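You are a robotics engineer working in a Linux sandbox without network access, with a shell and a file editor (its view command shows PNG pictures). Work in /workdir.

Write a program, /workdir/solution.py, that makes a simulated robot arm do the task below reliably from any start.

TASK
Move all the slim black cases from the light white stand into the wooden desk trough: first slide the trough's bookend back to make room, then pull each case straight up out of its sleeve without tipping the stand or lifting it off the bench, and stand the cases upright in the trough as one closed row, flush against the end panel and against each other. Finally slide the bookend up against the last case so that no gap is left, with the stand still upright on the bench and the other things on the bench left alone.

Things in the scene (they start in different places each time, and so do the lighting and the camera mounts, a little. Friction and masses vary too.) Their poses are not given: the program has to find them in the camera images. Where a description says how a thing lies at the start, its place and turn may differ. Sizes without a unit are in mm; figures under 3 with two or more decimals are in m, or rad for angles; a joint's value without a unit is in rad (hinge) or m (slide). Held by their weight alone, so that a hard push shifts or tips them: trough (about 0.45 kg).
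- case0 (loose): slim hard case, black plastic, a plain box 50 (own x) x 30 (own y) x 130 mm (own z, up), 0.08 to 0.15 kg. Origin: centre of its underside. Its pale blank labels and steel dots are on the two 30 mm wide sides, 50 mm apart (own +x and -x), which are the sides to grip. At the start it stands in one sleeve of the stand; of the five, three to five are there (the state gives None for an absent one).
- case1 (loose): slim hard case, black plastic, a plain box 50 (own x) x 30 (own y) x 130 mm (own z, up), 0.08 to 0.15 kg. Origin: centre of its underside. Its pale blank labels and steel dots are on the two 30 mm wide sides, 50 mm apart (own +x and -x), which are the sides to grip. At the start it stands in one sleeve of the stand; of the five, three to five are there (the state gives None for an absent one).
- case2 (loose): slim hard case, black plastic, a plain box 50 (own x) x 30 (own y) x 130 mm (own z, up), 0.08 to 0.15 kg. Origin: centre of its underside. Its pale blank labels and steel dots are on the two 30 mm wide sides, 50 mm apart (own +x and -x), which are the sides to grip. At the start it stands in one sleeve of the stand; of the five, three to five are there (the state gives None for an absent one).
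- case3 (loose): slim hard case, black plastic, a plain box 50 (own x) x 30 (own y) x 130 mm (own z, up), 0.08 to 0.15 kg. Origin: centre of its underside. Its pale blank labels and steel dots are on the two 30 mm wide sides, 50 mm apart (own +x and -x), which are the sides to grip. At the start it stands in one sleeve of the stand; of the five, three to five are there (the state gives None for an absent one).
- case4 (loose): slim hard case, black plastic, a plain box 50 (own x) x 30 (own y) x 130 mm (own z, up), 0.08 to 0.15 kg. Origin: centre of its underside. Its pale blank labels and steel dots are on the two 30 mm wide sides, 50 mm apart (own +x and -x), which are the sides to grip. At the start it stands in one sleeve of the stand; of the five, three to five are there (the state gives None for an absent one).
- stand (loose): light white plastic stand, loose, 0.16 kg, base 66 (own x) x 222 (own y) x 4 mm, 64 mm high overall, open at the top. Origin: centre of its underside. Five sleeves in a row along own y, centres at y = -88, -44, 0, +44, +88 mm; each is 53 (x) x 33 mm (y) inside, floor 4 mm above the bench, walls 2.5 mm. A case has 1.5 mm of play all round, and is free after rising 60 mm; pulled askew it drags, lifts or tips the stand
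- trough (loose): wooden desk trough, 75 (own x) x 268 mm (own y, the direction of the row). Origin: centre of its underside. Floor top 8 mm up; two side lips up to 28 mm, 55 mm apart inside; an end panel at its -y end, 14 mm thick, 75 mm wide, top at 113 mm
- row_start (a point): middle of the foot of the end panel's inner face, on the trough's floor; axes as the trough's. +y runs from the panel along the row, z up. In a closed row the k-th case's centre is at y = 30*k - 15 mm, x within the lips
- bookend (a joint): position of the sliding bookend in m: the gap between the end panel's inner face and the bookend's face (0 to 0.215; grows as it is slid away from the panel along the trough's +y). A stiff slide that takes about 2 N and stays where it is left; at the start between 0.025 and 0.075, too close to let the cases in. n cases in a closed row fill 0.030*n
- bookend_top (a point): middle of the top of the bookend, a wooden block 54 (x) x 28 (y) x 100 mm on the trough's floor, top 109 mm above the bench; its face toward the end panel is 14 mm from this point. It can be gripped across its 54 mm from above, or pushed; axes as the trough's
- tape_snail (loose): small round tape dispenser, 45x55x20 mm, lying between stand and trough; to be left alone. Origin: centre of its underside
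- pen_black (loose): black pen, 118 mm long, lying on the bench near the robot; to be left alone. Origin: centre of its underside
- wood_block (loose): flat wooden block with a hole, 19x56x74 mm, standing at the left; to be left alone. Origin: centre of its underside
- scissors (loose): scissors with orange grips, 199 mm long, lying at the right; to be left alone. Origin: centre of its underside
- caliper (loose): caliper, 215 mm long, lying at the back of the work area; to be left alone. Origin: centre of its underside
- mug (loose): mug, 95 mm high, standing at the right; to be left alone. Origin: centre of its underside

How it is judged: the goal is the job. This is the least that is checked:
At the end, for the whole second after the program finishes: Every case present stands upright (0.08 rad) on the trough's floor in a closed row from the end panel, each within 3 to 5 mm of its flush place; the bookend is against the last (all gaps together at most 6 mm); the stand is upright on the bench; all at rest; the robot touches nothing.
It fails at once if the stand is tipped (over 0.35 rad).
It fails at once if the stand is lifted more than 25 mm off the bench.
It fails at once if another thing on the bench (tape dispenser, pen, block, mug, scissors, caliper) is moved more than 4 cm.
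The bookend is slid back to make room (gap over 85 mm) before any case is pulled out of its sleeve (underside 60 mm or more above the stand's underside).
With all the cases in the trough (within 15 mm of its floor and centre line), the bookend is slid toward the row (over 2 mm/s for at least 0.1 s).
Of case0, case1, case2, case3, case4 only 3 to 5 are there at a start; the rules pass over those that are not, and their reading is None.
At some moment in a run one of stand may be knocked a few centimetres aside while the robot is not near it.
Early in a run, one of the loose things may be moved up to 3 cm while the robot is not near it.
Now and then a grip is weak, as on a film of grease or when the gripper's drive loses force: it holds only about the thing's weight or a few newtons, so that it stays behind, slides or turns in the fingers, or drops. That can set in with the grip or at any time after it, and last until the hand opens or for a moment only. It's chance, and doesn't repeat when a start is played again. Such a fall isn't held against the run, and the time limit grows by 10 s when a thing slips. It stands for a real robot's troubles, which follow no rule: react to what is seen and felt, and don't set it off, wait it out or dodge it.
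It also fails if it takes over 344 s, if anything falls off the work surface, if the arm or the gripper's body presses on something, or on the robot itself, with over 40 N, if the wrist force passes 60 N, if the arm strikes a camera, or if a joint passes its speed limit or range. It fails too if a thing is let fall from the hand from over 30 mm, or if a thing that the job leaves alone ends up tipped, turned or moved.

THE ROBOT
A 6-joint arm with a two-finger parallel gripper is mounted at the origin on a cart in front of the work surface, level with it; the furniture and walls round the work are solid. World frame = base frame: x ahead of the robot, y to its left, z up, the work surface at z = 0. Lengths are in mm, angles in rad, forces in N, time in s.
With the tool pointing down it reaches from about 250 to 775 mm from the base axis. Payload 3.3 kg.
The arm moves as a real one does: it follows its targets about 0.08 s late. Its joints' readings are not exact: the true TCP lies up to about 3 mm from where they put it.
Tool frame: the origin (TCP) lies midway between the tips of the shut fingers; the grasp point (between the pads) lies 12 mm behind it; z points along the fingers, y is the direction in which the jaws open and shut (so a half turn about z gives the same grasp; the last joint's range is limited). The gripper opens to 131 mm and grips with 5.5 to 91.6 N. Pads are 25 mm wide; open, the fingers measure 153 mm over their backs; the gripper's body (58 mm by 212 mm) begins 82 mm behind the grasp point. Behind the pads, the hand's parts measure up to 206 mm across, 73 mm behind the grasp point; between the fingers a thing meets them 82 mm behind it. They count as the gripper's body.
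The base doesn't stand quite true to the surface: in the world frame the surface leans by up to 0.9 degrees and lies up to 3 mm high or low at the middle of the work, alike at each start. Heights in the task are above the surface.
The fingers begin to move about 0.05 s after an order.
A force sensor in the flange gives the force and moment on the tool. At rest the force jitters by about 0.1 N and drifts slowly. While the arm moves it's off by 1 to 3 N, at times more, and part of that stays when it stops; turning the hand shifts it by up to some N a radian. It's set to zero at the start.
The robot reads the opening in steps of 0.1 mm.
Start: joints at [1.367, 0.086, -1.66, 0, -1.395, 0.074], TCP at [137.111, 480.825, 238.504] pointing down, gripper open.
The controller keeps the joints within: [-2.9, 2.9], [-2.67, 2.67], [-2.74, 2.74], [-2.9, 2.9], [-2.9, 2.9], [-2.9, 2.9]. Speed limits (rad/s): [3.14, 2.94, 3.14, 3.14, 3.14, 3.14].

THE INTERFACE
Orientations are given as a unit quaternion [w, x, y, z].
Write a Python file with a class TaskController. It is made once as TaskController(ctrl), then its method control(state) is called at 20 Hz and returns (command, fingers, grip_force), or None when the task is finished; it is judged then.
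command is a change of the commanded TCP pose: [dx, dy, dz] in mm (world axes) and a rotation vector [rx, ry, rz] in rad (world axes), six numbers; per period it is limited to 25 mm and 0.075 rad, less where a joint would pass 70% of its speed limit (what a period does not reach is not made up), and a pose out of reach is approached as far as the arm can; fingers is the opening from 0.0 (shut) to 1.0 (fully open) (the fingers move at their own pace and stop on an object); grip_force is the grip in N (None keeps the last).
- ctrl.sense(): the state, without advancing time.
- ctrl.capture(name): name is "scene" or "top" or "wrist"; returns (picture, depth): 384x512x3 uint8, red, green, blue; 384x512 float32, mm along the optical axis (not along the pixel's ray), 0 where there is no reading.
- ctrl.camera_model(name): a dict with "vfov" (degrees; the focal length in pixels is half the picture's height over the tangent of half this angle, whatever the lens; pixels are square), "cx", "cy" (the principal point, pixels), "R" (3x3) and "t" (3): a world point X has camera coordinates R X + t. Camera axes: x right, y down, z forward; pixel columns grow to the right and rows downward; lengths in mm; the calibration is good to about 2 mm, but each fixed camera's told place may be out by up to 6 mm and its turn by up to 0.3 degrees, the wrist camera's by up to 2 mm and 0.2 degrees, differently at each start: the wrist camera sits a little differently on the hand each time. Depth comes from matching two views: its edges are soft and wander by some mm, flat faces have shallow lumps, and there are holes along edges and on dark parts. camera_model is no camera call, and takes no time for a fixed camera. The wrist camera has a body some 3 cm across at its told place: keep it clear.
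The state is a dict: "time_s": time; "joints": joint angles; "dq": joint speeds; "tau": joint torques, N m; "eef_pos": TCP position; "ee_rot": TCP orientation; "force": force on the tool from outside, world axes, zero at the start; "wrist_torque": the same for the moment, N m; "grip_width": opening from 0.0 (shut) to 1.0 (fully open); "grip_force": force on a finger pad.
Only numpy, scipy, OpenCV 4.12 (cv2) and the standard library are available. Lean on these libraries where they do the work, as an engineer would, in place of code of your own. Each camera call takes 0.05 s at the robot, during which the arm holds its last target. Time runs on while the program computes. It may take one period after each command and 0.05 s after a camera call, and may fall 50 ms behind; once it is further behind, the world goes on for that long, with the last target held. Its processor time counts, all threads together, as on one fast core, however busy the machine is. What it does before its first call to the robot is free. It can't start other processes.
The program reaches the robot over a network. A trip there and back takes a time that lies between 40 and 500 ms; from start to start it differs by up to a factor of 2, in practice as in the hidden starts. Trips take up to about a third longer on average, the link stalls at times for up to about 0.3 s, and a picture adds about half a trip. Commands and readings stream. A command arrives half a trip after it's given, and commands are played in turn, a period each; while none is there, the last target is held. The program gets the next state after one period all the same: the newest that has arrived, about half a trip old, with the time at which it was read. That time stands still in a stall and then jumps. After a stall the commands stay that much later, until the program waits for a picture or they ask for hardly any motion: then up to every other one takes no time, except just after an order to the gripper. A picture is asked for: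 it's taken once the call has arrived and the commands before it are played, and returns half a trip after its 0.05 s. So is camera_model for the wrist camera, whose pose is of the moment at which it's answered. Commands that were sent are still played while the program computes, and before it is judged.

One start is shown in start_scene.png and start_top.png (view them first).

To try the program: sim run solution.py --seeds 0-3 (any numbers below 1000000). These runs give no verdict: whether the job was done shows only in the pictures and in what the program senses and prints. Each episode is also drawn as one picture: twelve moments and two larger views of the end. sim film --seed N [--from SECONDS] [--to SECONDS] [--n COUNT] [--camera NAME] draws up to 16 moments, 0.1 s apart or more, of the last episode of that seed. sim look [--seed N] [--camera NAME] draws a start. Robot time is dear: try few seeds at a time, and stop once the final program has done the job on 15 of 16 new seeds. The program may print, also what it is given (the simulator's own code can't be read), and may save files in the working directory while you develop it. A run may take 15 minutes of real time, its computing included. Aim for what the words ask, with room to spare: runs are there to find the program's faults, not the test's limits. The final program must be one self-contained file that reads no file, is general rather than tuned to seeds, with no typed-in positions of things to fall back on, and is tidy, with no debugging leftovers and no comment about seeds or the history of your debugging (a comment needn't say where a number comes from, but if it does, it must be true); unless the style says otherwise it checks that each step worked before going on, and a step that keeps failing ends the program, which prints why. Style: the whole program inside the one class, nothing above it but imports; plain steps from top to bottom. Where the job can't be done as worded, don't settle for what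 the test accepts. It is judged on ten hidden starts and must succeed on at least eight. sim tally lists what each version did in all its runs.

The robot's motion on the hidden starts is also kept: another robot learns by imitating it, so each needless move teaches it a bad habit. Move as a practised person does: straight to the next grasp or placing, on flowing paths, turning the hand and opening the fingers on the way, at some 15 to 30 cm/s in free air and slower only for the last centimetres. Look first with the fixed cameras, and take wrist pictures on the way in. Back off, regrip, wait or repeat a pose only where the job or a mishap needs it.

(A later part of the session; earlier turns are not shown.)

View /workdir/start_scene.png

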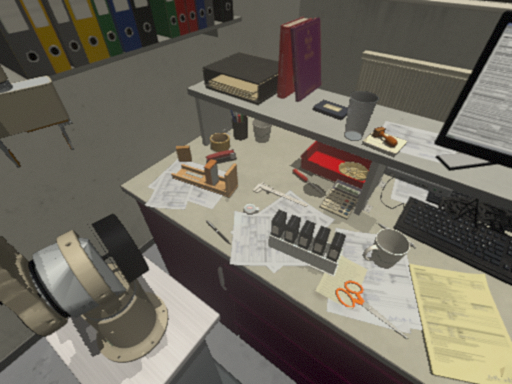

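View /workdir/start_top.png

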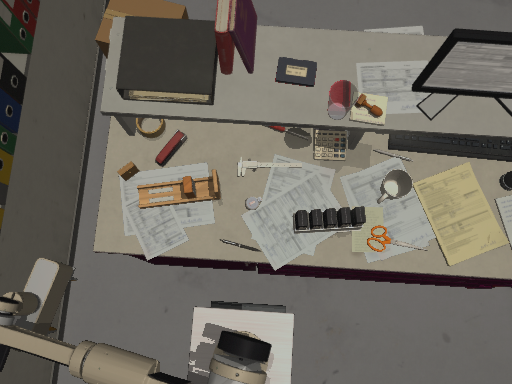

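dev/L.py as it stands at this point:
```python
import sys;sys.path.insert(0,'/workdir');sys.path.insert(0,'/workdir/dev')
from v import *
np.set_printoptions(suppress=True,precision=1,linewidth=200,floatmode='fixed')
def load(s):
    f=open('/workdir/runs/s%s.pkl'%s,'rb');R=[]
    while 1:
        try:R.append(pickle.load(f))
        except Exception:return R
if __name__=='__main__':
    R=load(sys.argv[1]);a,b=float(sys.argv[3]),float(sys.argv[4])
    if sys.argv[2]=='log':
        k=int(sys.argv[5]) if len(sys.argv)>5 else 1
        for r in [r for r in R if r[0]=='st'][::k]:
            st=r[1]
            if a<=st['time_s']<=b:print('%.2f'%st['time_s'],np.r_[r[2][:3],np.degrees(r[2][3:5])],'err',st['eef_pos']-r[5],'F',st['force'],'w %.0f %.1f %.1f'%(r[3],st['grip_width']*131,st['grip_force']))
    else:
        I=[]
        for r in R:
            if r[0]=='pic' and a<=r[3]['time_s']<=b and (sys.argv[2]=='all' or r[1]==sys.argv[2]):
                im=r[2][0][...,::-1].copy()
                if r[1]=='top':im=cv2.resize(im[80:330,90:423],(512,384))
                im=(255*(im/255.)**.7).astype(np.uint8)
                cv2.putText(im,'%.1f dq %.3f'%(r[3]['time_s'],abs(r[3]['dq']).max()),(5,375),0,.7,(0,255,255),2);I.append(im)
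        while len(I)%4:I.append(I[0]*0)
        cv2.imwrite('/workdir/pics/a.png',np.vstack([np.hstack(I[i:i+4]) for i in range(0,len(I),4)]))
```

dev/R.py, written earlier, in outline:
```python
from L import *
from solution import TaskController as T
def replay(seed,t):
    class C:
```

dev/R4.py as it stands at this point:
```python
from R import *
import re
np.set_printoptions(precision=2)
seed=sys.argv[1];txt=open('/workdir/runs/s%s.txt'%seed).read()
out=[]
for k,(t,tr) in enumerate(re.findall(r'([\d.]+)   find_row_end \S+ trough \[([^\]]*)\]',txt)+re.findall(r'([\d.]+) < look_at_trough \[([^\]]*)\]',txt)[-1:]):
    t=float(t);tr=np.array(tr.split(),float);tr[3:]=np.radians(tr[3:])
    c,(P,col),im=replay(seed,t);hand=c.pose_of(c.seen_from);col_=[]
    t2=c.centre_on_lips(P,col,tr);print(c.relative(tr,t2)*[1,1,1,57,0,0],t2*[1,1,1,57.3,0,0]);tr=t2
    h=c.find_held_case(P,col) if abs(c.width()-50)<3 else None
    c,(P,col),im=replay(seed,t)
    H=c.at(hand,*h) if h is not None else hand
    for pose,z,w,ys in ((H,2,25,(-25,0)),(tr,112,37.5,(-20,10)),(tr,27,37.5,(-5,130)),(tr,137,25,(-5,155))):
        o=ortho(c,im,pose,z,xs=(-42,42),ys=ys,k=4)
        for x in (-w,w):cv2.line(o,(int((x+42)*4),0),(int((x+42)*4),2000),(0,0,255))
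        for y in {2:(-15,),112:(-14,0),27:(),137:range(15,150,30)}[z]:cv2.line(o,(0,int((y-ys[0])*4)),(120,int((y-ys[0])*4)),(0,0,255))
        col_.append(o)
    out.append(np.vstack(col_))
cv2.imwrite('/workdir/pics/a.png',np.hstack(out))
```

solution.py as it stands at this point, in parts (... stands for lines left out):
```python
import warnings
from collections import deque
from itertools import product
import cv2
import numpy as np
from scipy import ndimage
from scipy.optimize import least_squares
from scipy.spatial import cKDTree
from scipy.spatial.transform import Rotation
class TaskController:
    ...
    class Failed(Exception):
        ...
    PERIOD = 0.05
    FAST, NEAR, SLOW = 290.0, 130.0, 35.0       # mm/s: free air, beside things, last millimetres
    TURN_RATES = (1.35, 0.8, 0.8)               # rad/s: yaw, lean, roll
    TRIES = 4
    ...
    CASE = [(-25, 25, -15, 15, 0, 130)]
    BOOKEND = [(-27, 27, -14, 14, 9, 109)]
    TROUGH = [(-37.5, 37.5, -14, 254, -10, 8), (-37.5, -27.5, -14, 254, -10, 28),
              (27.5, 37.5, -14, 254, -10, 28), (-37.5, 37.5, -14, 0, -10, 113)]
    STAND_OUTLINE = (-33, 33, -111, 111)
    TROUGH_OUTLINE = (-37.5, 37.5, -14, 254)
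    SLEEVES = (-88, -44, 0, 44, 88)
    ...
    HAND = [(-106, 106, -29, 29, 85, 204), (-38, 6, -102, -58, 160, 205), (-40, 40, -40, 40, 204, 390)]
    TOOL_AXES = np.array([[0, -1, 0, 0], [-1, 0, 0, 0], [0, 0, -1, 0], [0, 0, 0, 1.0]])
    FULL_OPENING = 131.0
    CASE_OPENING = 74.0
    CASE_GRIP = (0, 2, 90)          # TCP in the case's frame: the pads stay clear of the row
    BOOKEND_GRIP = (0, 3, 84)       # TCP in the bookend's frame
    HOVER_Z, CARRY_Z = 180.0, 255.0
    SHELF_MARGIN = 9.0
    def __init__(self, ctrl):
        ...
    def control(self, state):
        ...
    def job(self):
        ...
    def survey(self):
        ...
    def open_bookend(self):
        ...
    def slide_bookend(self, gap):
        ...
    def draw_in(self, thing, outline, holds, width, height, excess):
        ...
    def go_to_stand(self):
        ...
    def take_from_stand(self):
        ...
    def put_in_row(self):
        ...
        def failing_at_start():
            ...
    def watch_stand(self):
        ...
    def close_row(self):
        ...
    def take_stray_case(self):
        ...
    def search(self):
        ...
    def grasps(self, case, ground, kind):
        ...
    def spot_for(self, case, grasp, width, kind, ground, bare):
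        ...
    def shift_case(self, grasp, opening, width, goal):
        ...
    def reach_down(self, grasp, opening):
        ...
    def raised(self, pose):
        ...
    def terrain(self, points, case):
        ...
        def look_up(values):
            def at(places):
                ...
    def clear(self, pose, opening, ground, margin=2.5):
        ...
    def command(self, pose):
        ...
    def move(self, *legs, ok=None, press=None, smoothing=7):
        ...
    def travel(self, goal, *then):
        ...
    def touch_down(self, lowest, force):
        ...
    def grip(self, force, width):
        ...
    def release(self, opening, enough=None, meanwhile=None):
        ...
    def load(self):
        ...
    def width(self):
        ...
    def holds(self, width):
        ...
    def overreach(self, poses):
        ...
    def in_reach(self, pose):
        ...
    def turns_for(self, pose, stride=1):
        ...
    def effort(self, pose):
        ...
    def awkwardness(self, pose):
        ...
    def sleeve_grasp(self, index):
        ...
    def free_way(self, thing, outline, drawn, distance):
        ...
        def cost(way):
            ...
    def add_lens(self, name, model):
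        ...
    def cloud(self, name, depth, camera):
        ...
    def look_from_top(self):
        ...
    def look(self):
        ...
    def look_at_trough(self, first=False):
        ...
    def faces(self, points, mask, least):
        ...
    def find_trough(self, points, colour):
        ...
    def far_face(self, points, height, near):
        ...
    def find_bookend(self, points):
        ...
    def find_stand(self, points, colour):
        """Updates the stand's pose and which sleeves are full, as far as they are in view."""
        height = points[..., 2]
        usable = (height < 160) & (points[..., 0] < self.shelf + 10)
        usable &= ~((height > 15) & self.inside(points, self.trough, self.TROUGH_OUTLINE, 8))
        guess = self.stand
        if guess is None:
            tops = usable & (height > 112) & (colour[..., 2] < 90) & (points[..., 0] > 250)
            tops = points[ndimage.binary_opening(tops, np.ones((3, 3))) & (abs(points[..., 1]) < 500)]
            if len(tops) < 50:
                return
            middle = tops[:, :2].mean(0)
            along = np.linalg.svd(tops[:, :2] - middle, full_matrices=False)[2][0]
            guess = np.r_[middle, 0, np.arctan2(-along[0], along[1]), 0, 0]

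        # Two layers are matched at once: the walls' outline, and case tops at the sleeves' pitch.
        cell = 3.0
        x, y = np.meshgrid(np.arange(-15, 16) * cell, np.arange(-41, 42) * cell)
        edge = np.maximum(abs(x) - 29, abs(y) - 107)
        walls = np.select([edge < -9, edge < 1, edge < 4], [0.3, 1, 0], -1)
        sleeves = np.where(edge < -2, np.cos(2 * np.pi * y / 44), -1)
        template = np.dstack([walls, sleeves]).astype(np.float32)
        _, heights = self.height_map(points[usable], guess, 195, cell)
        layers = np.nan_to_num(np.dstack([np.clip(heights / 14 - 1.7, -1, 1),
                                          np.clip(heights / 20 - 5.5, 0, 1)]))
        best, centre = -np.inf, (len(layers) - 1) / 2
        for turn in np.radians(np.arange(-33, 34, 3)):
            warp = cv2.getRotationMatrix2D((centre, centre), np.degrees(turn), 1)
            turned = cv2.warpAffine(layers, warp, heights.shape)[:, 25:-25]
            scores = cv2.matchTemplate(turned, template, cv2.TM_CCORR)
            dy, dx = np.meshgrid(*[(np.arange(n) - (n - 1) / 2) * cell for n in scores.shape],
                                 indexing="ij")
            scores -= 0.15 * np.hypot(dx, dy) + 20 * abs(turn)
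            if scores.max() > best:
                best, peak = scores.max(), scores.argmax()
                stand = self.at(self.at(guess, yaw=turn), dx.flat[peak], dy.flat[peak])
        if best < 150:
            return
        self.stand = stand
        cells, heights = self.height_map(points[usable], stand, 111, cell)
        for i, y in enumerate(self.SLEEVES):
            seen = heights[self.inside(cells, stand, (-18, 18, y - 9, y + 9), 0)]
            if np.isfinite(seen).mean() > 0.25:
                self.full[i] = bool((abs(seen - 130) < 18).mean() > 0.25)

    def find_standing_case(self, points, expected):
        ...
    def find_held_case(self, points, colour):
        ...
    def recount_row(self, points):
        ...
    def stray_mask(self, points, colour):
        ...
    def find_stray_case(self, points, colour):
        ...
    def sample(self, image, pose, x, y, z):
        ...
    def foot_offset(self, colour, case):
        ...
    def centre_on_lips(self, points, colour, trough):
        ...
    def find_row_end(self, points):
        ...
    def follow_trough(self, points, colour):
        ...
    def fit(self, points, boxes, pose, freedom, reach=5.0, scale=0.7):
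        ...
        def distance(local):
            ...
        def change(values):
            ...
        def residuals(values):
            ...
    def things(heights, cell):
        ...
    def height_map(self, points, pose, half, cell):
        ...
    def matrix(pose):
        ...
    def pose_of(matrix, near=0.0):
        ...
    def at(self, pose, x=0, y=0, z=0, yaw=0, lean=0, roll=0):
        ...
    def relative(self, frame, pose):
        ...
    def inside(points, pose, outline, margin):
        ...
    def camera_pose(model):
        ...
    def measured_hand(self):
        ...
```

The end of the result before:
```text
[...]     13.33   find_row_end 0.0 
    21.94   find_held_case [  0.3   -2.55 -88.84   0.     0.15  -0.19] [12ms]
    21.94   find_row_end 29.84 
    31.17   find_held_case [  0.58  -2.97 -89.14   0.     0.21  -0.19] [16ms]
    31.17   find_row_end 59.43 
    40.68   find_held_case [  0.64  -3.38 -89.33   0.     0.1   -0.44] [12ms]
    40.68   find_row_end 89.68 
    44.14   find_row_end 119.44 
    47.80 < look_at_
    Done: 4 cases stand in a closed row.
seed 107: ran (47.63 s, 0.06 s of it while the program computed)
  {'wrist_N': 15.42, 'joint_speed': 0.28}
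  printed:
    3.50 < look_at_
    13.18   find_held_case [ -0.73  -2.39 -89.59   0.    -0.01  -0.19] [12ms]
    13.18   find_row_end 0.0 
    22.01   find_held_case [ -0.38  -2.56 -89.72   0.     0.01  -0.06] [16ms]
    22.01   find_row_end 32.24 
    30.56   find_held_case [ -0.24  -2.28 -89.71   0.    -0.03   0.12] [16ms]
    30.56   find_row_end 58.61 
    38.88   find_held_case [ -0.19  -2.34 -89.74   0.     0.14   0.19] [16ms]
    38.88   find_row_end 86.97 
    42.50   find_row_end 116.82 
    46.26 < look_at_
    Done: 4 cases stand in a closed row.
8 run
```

```bash
cd /workdir; cat runs/s100.txt runs/s103.txt runs/s107.txt | cut -c1-150; grep look_at runs/s10[1-7].txt | grep '<' | cut -c1-170; python3 dev/L.py 103 all 41 50
```

View /workdir/pics/a.png

```text
seed 100: ran (47.83 s, 0.24 s of it while the program computed)
  peaks (forces smoothed over 0.04 s; joint_speed as a share of its limit): {'wrist_N': 16.61, 'joint_speed': 0.32}
  printed:
    LOG r24764676880.pkl
    0.00   find_stand [480.78  98.91   0.   101.56   0.     0.  ] [1 0 1 1 0] [48ms]
    0.00 > look_at_trough
    3.91   find_bookend 38.88 [4ms]
    3.91 < look_at_trough [ 472.27 -312.99   -0.    -21.86    0.     -0.  ] gap 38.88 shelf 670 shift [-0.03  9.27] lean [-0.34 -0.04]
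    3.91 > slide_bookend
    9.81   find_stand [481.2  105.22   0.    98.56   0.     0.  ] [1 0 1 1 0] [44ms]
    9.81 > draw_in
    12.93 < draw_in [459.26 105.22   0.    98.56   0.     0.  ]
    14.38   find_standing_case [416.56  98.67   0.31  98.85   0.     0.  ] [12ms]
    18.91   find_held_case [  0.16  -3.02 -89.18   0.    -0.09  -0.06] [12ms]
    18.91   find_row_end 0.0 trough [ 473.02 -312.13   -1.09  -21.82    0.      0.  ] [0ms]
    21.06   find_stand [458.82 108.19   0.    98.56   0.     0.  ] [1 0 1 0 0] [40ms]
    24.00   find_standing_case [461.3  105.32   0.71  99.28   0.     0.  ] [12ms]
    28.62   find_held_case [  0.3   -1.81 -89.35   0.     0.08  -0.06] [12ms]
    28.62   find_row_end 32.48 trough [ 471.62 -313.8    -1.64  -22.01    0.      0.  ] [0ms]
    30.77   find_stand [494.09 115.4    0.   101.56   0.     0.  ] [1 1 0 0 0] [36ms]
    33.67   find_stand [455.97 106.63   0.    98.56   0.     0.  ] [1 0 0 0 0] [44ms]
    34.69   find_standing_case [548.2  119.41   1.96  99.03   0.     0.  ] [12ms]
    39.22   find_held_case [  0.61  -1.16 -90.31   0.    -0.03  -0.31] [16ms]
    39.22   find_row_end 60.9 trough [ 472.24 -311.05   -2.01  -21.93    0.      0.  ] [0ms]
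    42.78   find_bookend 110.86 [0ms]
    42.78   find_row_end 90.99 trough [ 472.23 -311.04   -0.52  -21.91    0.      0.  ] [0ms]
    42.78 > slide_bookend
    45.29 > look_at_trough
    46.47   find_bookend 89.54 [0ms]
    46.47 < look_at_trough [ 472.63 -311.81   -0.35  -21.84    0.      0.  ] gap 89.54 shelf 670 shift [-0.03  9.27] lean [-0.34 -0.04]
    Done: 3 cases stand in a closed row.
seed 103: ran (48.19 s, 0.12 s of it while the program computed)
  peaks (forces smoothed over 0.04 s; joint_speed as a share of its limit): {'wrist_N': 17.32, 'joint_speed': 0.24}
  printed:
    LOG r24764672064.pkl
    0.00   find_stand [ 398.71 -255.69    0.    -15.78    0.      0.  ] [1 0 1 1 1] [44ms]
    0.00 > look_at_trough
    2.92   find_bookend 40.09 [0ms]
    2.92 < look_at_trough [553.75  -7.1   -0.    15.68  -0.    -0.  ] gap 40.09 shelf 671 shift [ -2.29 -14.8 ] lean [-0.29  0.11]
    2.92 > slide_bookend
    8.29   find_standing_case [ 421.38 -183.57    4.6   -16.11    0.      0.  ] [12ms]
    11.89   find_held_case [ -0.76  -2.89 -89.15   0.     0.08  -0.19] [16ms]
    11.89   find_row_end 0.0 trough [553.5   -7.63  -0.66  15.55   0.     0.  ] [0ms]
    14.04   find_stand [ 396.41 -270.49    0.    -15.78    0.      0.  ] [1 0 1 1 0] [44ms]
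    16.30   find_standing_case [ 409.41 -225.38    4.65  -16.11    0.      0.  ] [8ms]
    20.29   find_held_case [ -0.52  -3.18 -88.87   0.     0.02   0.12] [16ms]
    20.29   find_row_end 30.14 trough [553.93  -7.58  -0.82  15.61   0.     0.  ] [4ms]
    22.43   find_stand [ 399.3  -271.31    0.    -15.78    0.      0.  ] [1 0 1 0 0] [42ms]
    24.77   find_standing_case [ 397.16 -267.29    4.8   -15.95    0.      0.  ] [12ms]
    28.87   find_held_case [ -0.52  -3.31 -88.77   0.     0.11   0.25] [16ms]
    28.87   find_row_end 59.38 trough [553.62  -7.46  -0.98  15.73   0.     0.  ] [0ms]
    30.97   find_stand [ 399.3  -271.31    0.    -15.78    0.      0.  ] [1 0 0 0 0] [40ms]
    33.69   find_standing_case [ 372.3  -351.33    5.43  -15.59    0.      0.  ] [12ms]
    38.09   find_held_case [ -0.19  -3.47 -89.04   0.     0.06   0.  ] [16ms]
    38.09   find_row_end 89.13 trough [553.29  -7.55  -1.16  15.74   0.     0.  ] [0ms]
    41.55   find_bookend 138.39 [0ms]
    41.55   find_row_end 119.04 trough [552.99  -7.64  -0.22  15.61   0.     0.  ] [4ms]
    41.55 > slide_bookend
    44.00 > look_at_trough
    Stopped: the wrist camera does not find the trough
seed 107: ran (47.63 s, 0.06 s of it while the program computed)
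  peaks (forces smoothed over 0.04 s; joint_speed as a share of its limit): {'wrist_N': 15.42, 'joint_speed': 0.28}
  printed:
    LOG r24818605558.pkl
    0.00   find_stand [472.35 163.82   0.    73.41   0.     0.  ] [0 1 1 1 1] [44ms]
    0.00 > look_at_trough
    3.50   find_bookend 32.13 [0ms]
    3.50 < look_at_trough [ 449.75 -210.48   -0.     10.07    0.     -0.  ] gap 32.13 shelf 669 shift [-4.48  5.13] lean [-0.56 -0.19]
    3.50 > slide_bookend
    8.93   find_standing_case [384.36 191.89   0.21  74.15   0.     0.  ] [8ms]
    13.18   find_held_case [ -0.73  -2.39 -89.59   0.    -0.01  -0.19] [12ms]
    13.18   find_row_end 0.0 trough [ 451.75 -209.15   -0.65   10.47    0.      0.  ] [0ms]
    15.33   find_stand [467.87 168.95   0.    73.41   0.     0.  ] [0 1 1 1 0] [36ms]
    17.91   find_standing_case [426.62 181.52   0.55  74.18   0.     0.  ] [12ms]
    22.01   find_held_case [ -0.38  -2.56 -89.72   0.     0.01  -0.06] [16ms]
    22.01   find_row_end 32.24 trough [ 453.1  -211.31   -0.95   10.83    0.      0.  ] [0ms]
    24.17   find_stand [467.87 168.95   0.    73.41   0.     0.  ] [0 1 1 0 0] [44ms]
    26.59   find_standing_case [469.77 168.47   0.74  74.42   0.     0.  ] [12ms]
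    30.56   find_held_case [ -0.24  -2.28 -89.71   0.    -0.03   0.12] [16ms]
    30.56   find_row_end 58.61 trough [ 453.01 -208.77   -1.39   10.9     0.      0.  ] [0ms]
    32.71   find_stand [470.74 168.1    0.    73.41   0.     0.  ] [0 1 0 0 0] [44ms]
    35.02   find_standing_case [511.44 156.87   0.91  74.22   0.     0.  ] [11ms]
    38.88   find_held_case [ -0.19  -2.34 -89.74   0.     0.14   0.19] [16ms]
    38.88   find_row_end 86.97 trough [ 453.04 -208.77   -1.47   10.91    0.      0.  ] [0ms]
    42.50   find_bookend 139.59 [0ms]
    42.50   find_row_end 116.82 trough [ 451.9  -208.99   -1.32   10.92    0.      0.  ] [0ms]
    42.50 > slide_bookend
    45.00 > look_at_trough
    46.26   find_bookend 118.26 [0ms]
    46.26 < look_at_trough [ 453.95 -211.73   -1.04   11.14    0.      0.  ] gap 118.26 shelf 669 shift [-4.48  5.13] lean [-0.56 -0.19]
    Done: 4 cases stand in a closed row.
seed 100 drawn, picture: /workdir/pics/film_62_100.png
seed 101 drawn, picture: /workdir/pics/film_62_101.png
seed 102 drawn, picture: /workdir/pics/film_62_102.png
seed 103 drawn, picture: /workdir/pics/film_62_103.png
seed 104 drawn, picture: /workdir/pics/film_62_104.png
seed 105 drawn, picture: /workdir/pics/film_62_105.png
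seed 106 drawn, picture: /workdir/pics/film_62_106.png
seed 107 drawn, picture: /workdir/pics/film_62_107.png
8 run
runs/s101.txt:    3.16 < look_at_trough [519.07 -13.24  -0.     3.49  -0.    -0.  ] gap 52.33 shelf 674 shift [-1.66  1.3 ] lean [-0.2   0.14]
runs/s101.txt:    37.30 < look_at_trough [520.38 -14.82   0.25   4.     0.     0.  ] gap 88.56 shelf 674 shift [-1.66  1.3 ] lean [-0.2   0.14]
runs/s102.txt:    3.52 < look_at_trough [ 376.03 -282.96   -0.    -10.08   -0.     -0.  ] gap 74.65 shelf 669 shift [-9.19 -7.17] lean [-0.31  0.13]
runs/s102.txt:    50.65 < look_at_trough [ 377.79 -281.92    0.24   -9.47    0.      0.  ] gap 118.25 shelf 669 shift [-9.19 -7.17] lean [-0.31  0.13]
runs/s103.txt:    2.92 < look_at_trough [553.75  -7.1   -0.    15.68  -0.    -0.  ] gap 40.09 shelf 671 shift [ -2.29 -14.8 ] lean [-0.29  0.11]
runs/s104.txt:    3.56 < look_at_trough [ 508.3  -266.08   -0.    -17.98    0.     -0.  ] gap 65.46 shelf 669 shift [ 2.86 -2.34] lean [-0.17 -0.13]
runs/s104.txt:    7.44 < look_at_trough [ 483.72 -266.26   -0.19  -17.89    0.      0.  ] gap 65.24 shelf 669 shift [ 2.86 -2.34] lean [-0.17 -0.13]
runs/s104.txt:    58.92 < look_at_trough [ 485.51 -263.48   -0.57  -17.67    0.      0.  ] gap 149.23 shelf 669 shift [ 2.86 -2.34] lean [-0.17 -0.13]
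runs/s105.txt:    3.72 < look_at_trough [ 548.29 -318.59   -0.     -0.34    0.     -0.  ] gap 58.13 shelf 670 shift [ -9.39 -11.13] lean [-0.25 -0.1 ]
runs/s105.txt:    47.10 < look_at_trough [ 549.5  -320.96   -1.13    0.1     0.      0.  ] gap 119.10 shelf 670 shift [ -9.39 -11.13] lean [-0.25 -0.1 ]
runs/s106.txt:    3.26 < look_at_trough [520.39 171.31  -0.    -2.55  -0.    -0.  ] gap 72.33 shelf 674 shift [2.74 1.83] lean [-0.3   0.04]
runs/s106.txt:    47.80 < look_at_trough [521.36 170.84  -0.56  -2.06   0.     0.  ] gap 120.46 shelf 674 shift [2.74 1.83] lean [-0.3   0.04]
runs/s107.txt:    3.50 < look_at_trough [ 449.75 -210.48   -0.     10.07    0.     -0.  ] gap 32.13 shelf 669 shift [-4.48  5.13] lean [-0.56 -0.19]
runs/s107.txt:    46.26 < look_at_trough [ 453.95 -211.73   -1.04   11.14    0.      0.  ] gap 118.26 shelf 669 shift [-4.48  5.13] lean [-0.56 -0.19]
```

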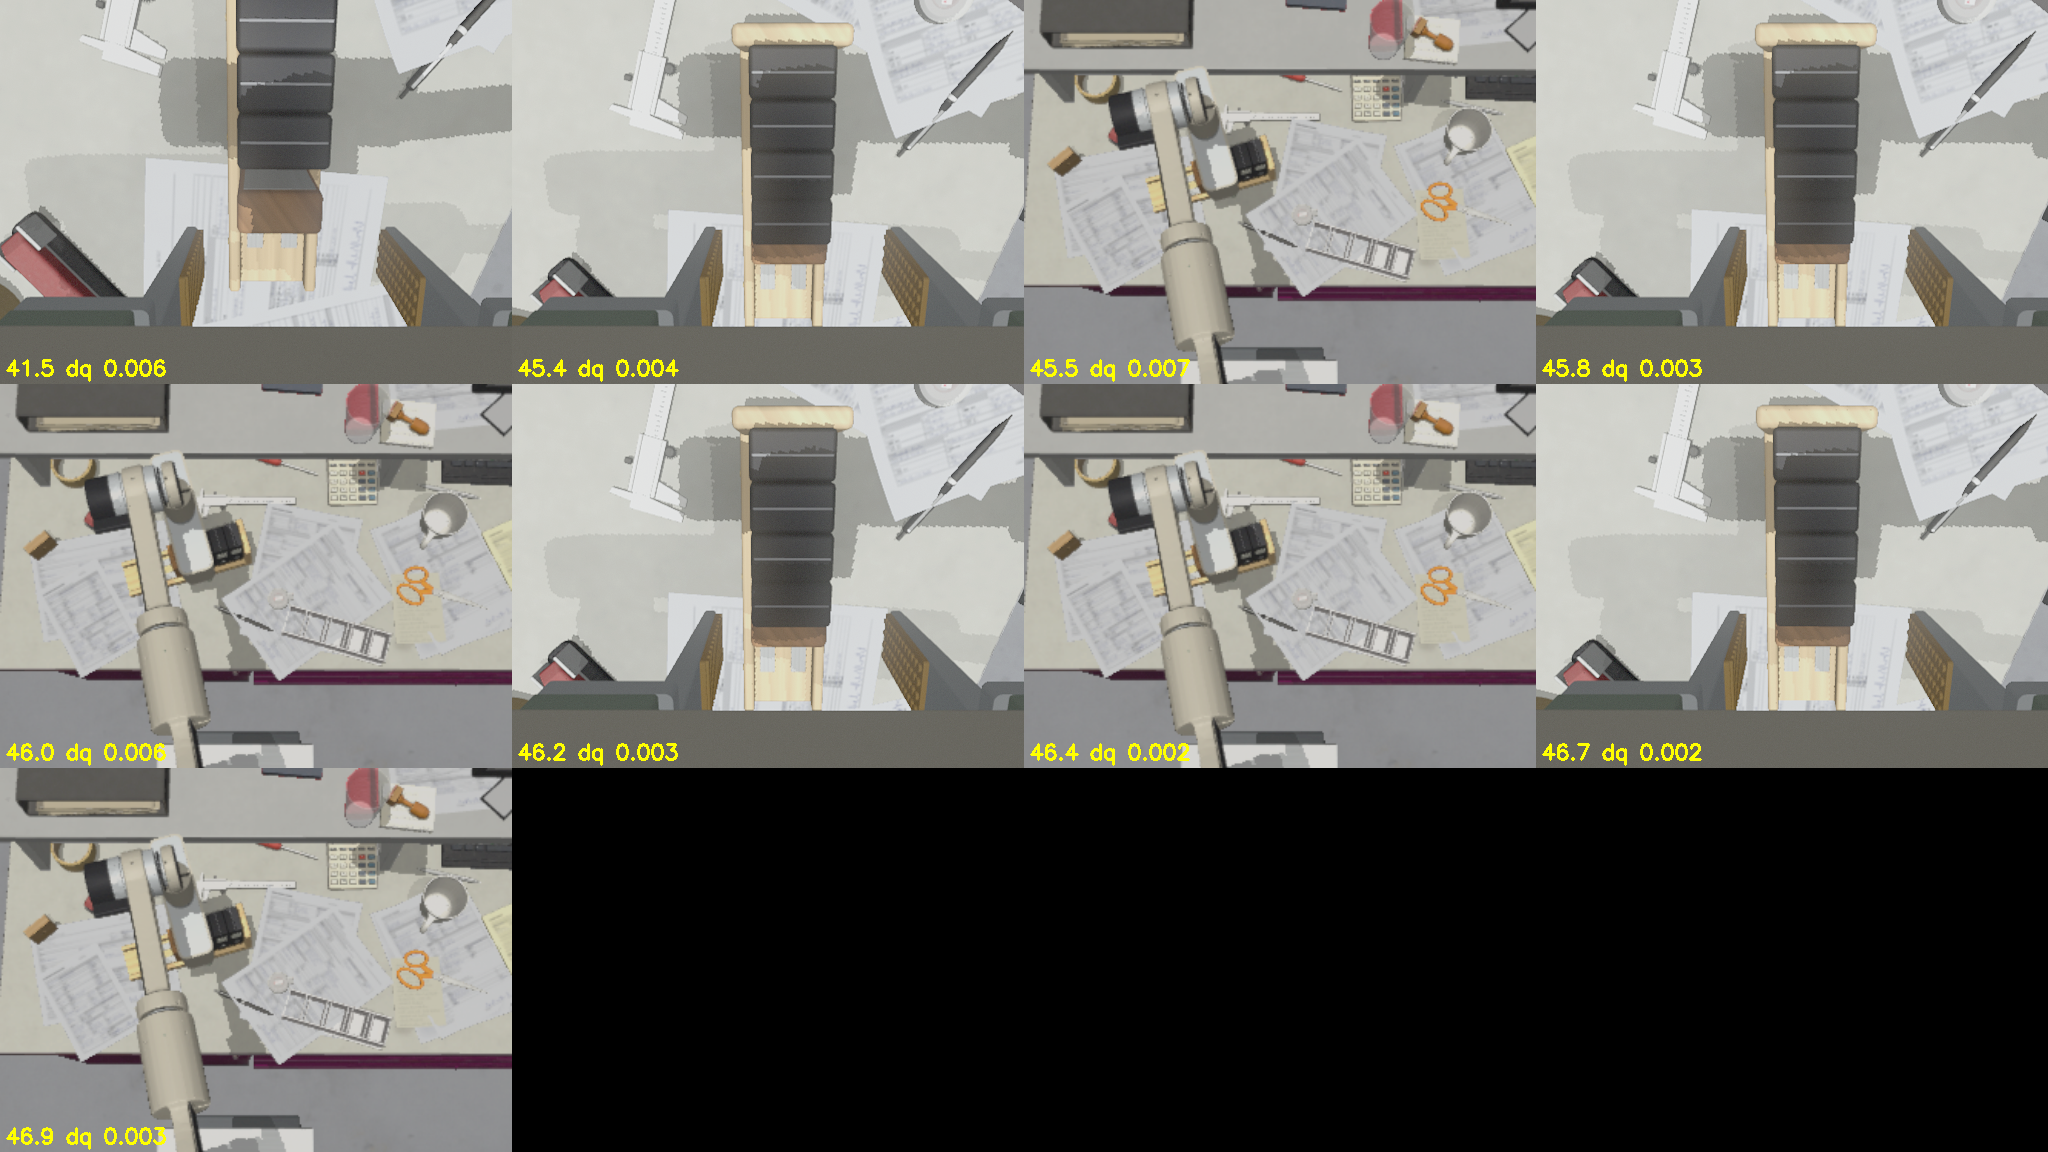

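```bash
cd /workdir; cat > dev/t3.py <<'E'
from R import *
import re,os
for f in sorted(glob.glob('/workdir/runs/s*.txt')):
    seed=re.search(r's(\d+)\.txt',f)[1];txt=open(f).read();o=[]
    for t,tr in re.findall(r'([\d.]+) < look_at_trough \[([^\]]*)\]',txt)+([('45.4','553 -7.6 0 15.6 0 0')] if seed=='103' else []):
        tr=np.array(tr.split(),float);tr[3:]=np.radians(tr[3:]);c,(P,col),im=replay(seed,float(t))
        k=c.inside(P,tr,(-32,32,-11,-5),0)&(P[...,2]>100);ch=col[...,1]*(col[...,2]/255);k2=(abs(P[...,2]-108)<14)&~c.inside(P,tr,c.TROUGH_OUTLINE,5)|(P[...,2]>130)&(P[...,2]<142)
        o.append('S%3d C%3d H%2d-%2d|%s'%(np.percentile(col[k][:,1],5),np.percentile(ch[k],5),*np.percentile(col[k][:,0],[2,98]),'%3d'%np.percentile(ch[k2],97) if k2.sum()>50 else '  -'))
    print(seed,*o,sep='   ')
E
python3 dev/t3.py
cat > dev/t4.py <<'E'
from L import *
import re,solution,inspect,textwrap
from solution import *
T=solution.TaskController
src=textwrap.dedent(inspect.getsource(T.find_stand)).replace("    if best < 150","    self.dbg=(best,layers)\n    if best < 150");exec(src)
bad=[]
for f in sorted(glob.glob('/workdir/runs/s*.txt')):
    seed=re.search(r's(\d+)\.txt',f)[1];txt=open(f).read()
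    if 'FORCED' in txt:continue
    R=load(seed);M={r[1]:r[2] for r in R if r[0]=='model'};A=lambda s:np.r_[np.array(s.split(),float)[:3],np.radians(float(s.split()[3])),0,0]
    sh=np.array(re.search(r'shift \[([^\]]*)\]',txt)[1].split(),float);tr=A(re.findall(r'look_at_trough \[([^\]]*)\]',txt)[-1])
    prev=None;o=[];n=None
    for m in re.finditer(r'([\d.]+) +(find_stand|< draw_in|find_held_case) \[([^\]]*)\](?: \[([01 ]+)\])?',txt):
        t=float(m[1])
        if m[2]=='find_held_case':continue
        r=min([r for r in R if r[0]=='pic'],key=lambda r:abs(r[3]['time_s']-t))
        if m[2]=='find_stand' and r[1]=='top' and t>1:
            class C:
                capture=lambda s,n:r[2]
                camera_model=lambda s,n:M[n]
            c=T(C());c.top_shift[:2]=sh;c.trough=tr;c.shelf=670;c.stand=prev.copy();c.full=[False]*5
            find_stand(c,*c.look_from_top());d=c.relative(prev,c.stand);o.append('%4.0f(%3.0f %3.0f %2.0f)%s'%(c.dbg[0],d[0],d[1],d[3]*57,''.join(str(int(x)) for x in c.full)));prev=c.stand
            if abs(d[1])>20:bad.append(np.dstack([c.dbg[1][...,0]*.5+.5]*2+[c.dbg[1][...,1]])*255)
        elif m[2]=='find_stand' or np.linalg.norm(A(m[3])[:2]-prev[:2])<130: prev=A(m[3])+(np.r_[sh,0,0,0,0] if t<1 else 0)
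    print(seed,*o)
if bad:cv2.imwrite('/workdir/pics/a.png',cv2.resize(np.hstack(bad),None,fx=4,fy=4,interpolation=0))
E
python3 dev/t4.py
```

View /workdir/pics/a.png

```text
1   S 93 C 61 H16-18|  -   S 87 C 65 H17-18| 14   S 88 C 65 H17-18| 13   S 88 C 65 H17-18| 14   S 88 C 65 H17-18| 14
10   S 98 C 57 H16-17|  -
100   S 84 C 36 H16-18|  -   S 82 C 39 H17-19|  5
101   S 80 C 57 H17-19|  -   S 75 C 60 H18-20|  5
102   S 89 C 32 H16-19|  -   S 87 C 37 H16-18|  5
103   S 71 C 41 H18-23|  -   S 48 C 40 H19-31|  7
104   S 78 C 45 H18-20|  -   S 77 C 43 H18-20|  9   S 75 C 52 H18-20|  8
105   S 71 C 53 H15-21|  4   S 67 C 54 H15-21|  5
106   S 84 C 56 H15-16|  -   S 79 C 48 H15-16| 10
107   S 77 C 47 H16-22|  -   S 72 C 49 H17-22|  6
11   S 86 C 50 H15-16|  -
13   S 83 C 55 H17-18|  -
14   S 83 C 49 H16-18|  -
15   S 72 C 46 H17-22|  -
16   S 73 C 51 H17-23|  -
17   S 95 C 66 H17-18| 22
18   S 93 C 29 H16-19|  -   S 97 C 28 H16-20|  -
19   S 85 C 58 H16-17|  -
2   S 98 C 38 H15-18|  -   S 95 C 41 H16-18|  5
26   S 80 C 60 H17-19|  -   S 75 C 62 H18-19|  5
3   S 79 C 58 H17-18|  -   S 76 C 60 H17-18|  5
4   S 65 C 42 H17-26|  -   S 59 C 43 H18-27|  5
5   S 72 C 52 H17-25|  -   S 63 C 50 H18-25|  5
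6   S 58 C 35 H16-31|  -   S 54 C 37 H17-31|  6
7   S 84 C 60 H16-19|  -   S 78 C 61 H17-20|  5
9   S 79 C 53 H15-20|  -   S 79 C 53 H15-20|  -   S 74 C 56 H15-20|  9
1 1225(  0   0 -3)11010 1082(  3   3  3)11000  918(  0  -6  0)10000
100 1266(  3  -0 -0)10100 1172(  2 -36  3)01000
101 1162(  2 -39  3)01100 1099(  0   3 -3)01000
102 1202(  3  -0  0)11010 1093( -3   0  0)11000  894(  3  -0 -3)10000
103 1080(  0   0  0)10110 1067(  3   0  0)10100  973(  0   0  0)10000
104 1354(  0  -3  0)01111 1233(  0   0  0)00111 1140(  3   0  0)00011 1080( -3   0  0)00001
105 1288( -3   0  0)00111 1164(  0   0  0)00011  990(  0   0  0)00001
106 1212(  0  -3 -0)01011 1142(  0   3 -3)00011 1089(  0  -3  0)00001
107 1184(  0   0  0)01110 1074(  0   0  0)01100  971(  0  -3  0)01000
2 1009(  0   0 -3)11000  809(  3  -3  0)10000
26 1220( -6  -3  0)01011 1089(  0  -0  0)00011  900(  0  -0  0)00001
3 1174(  3  -3 -0)00111 1023( -3   0  0)00011  869(  0   0  0)00001
4 1108(  0   3  0)01110 1016( -0   0  0)01100  913( -0   0  0)01000
5 1445( -3 -42  0)01111 1439( -0   0  0)01110 1221(  3   3  0)01100 1117( -0   0  0)01000
6 1081(  0  -3 -0)00101 1013(  0   0  0)00001
9 1098(  0   3  0)11010 1141(  0  -3  0)11000 1008(  0   0  0)10000
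[ WARN:0@2.449] global loadsave.cpp:1063 imwrite_ Unsupported depth image for selected encoder is fallbacked to CV_8U.
```

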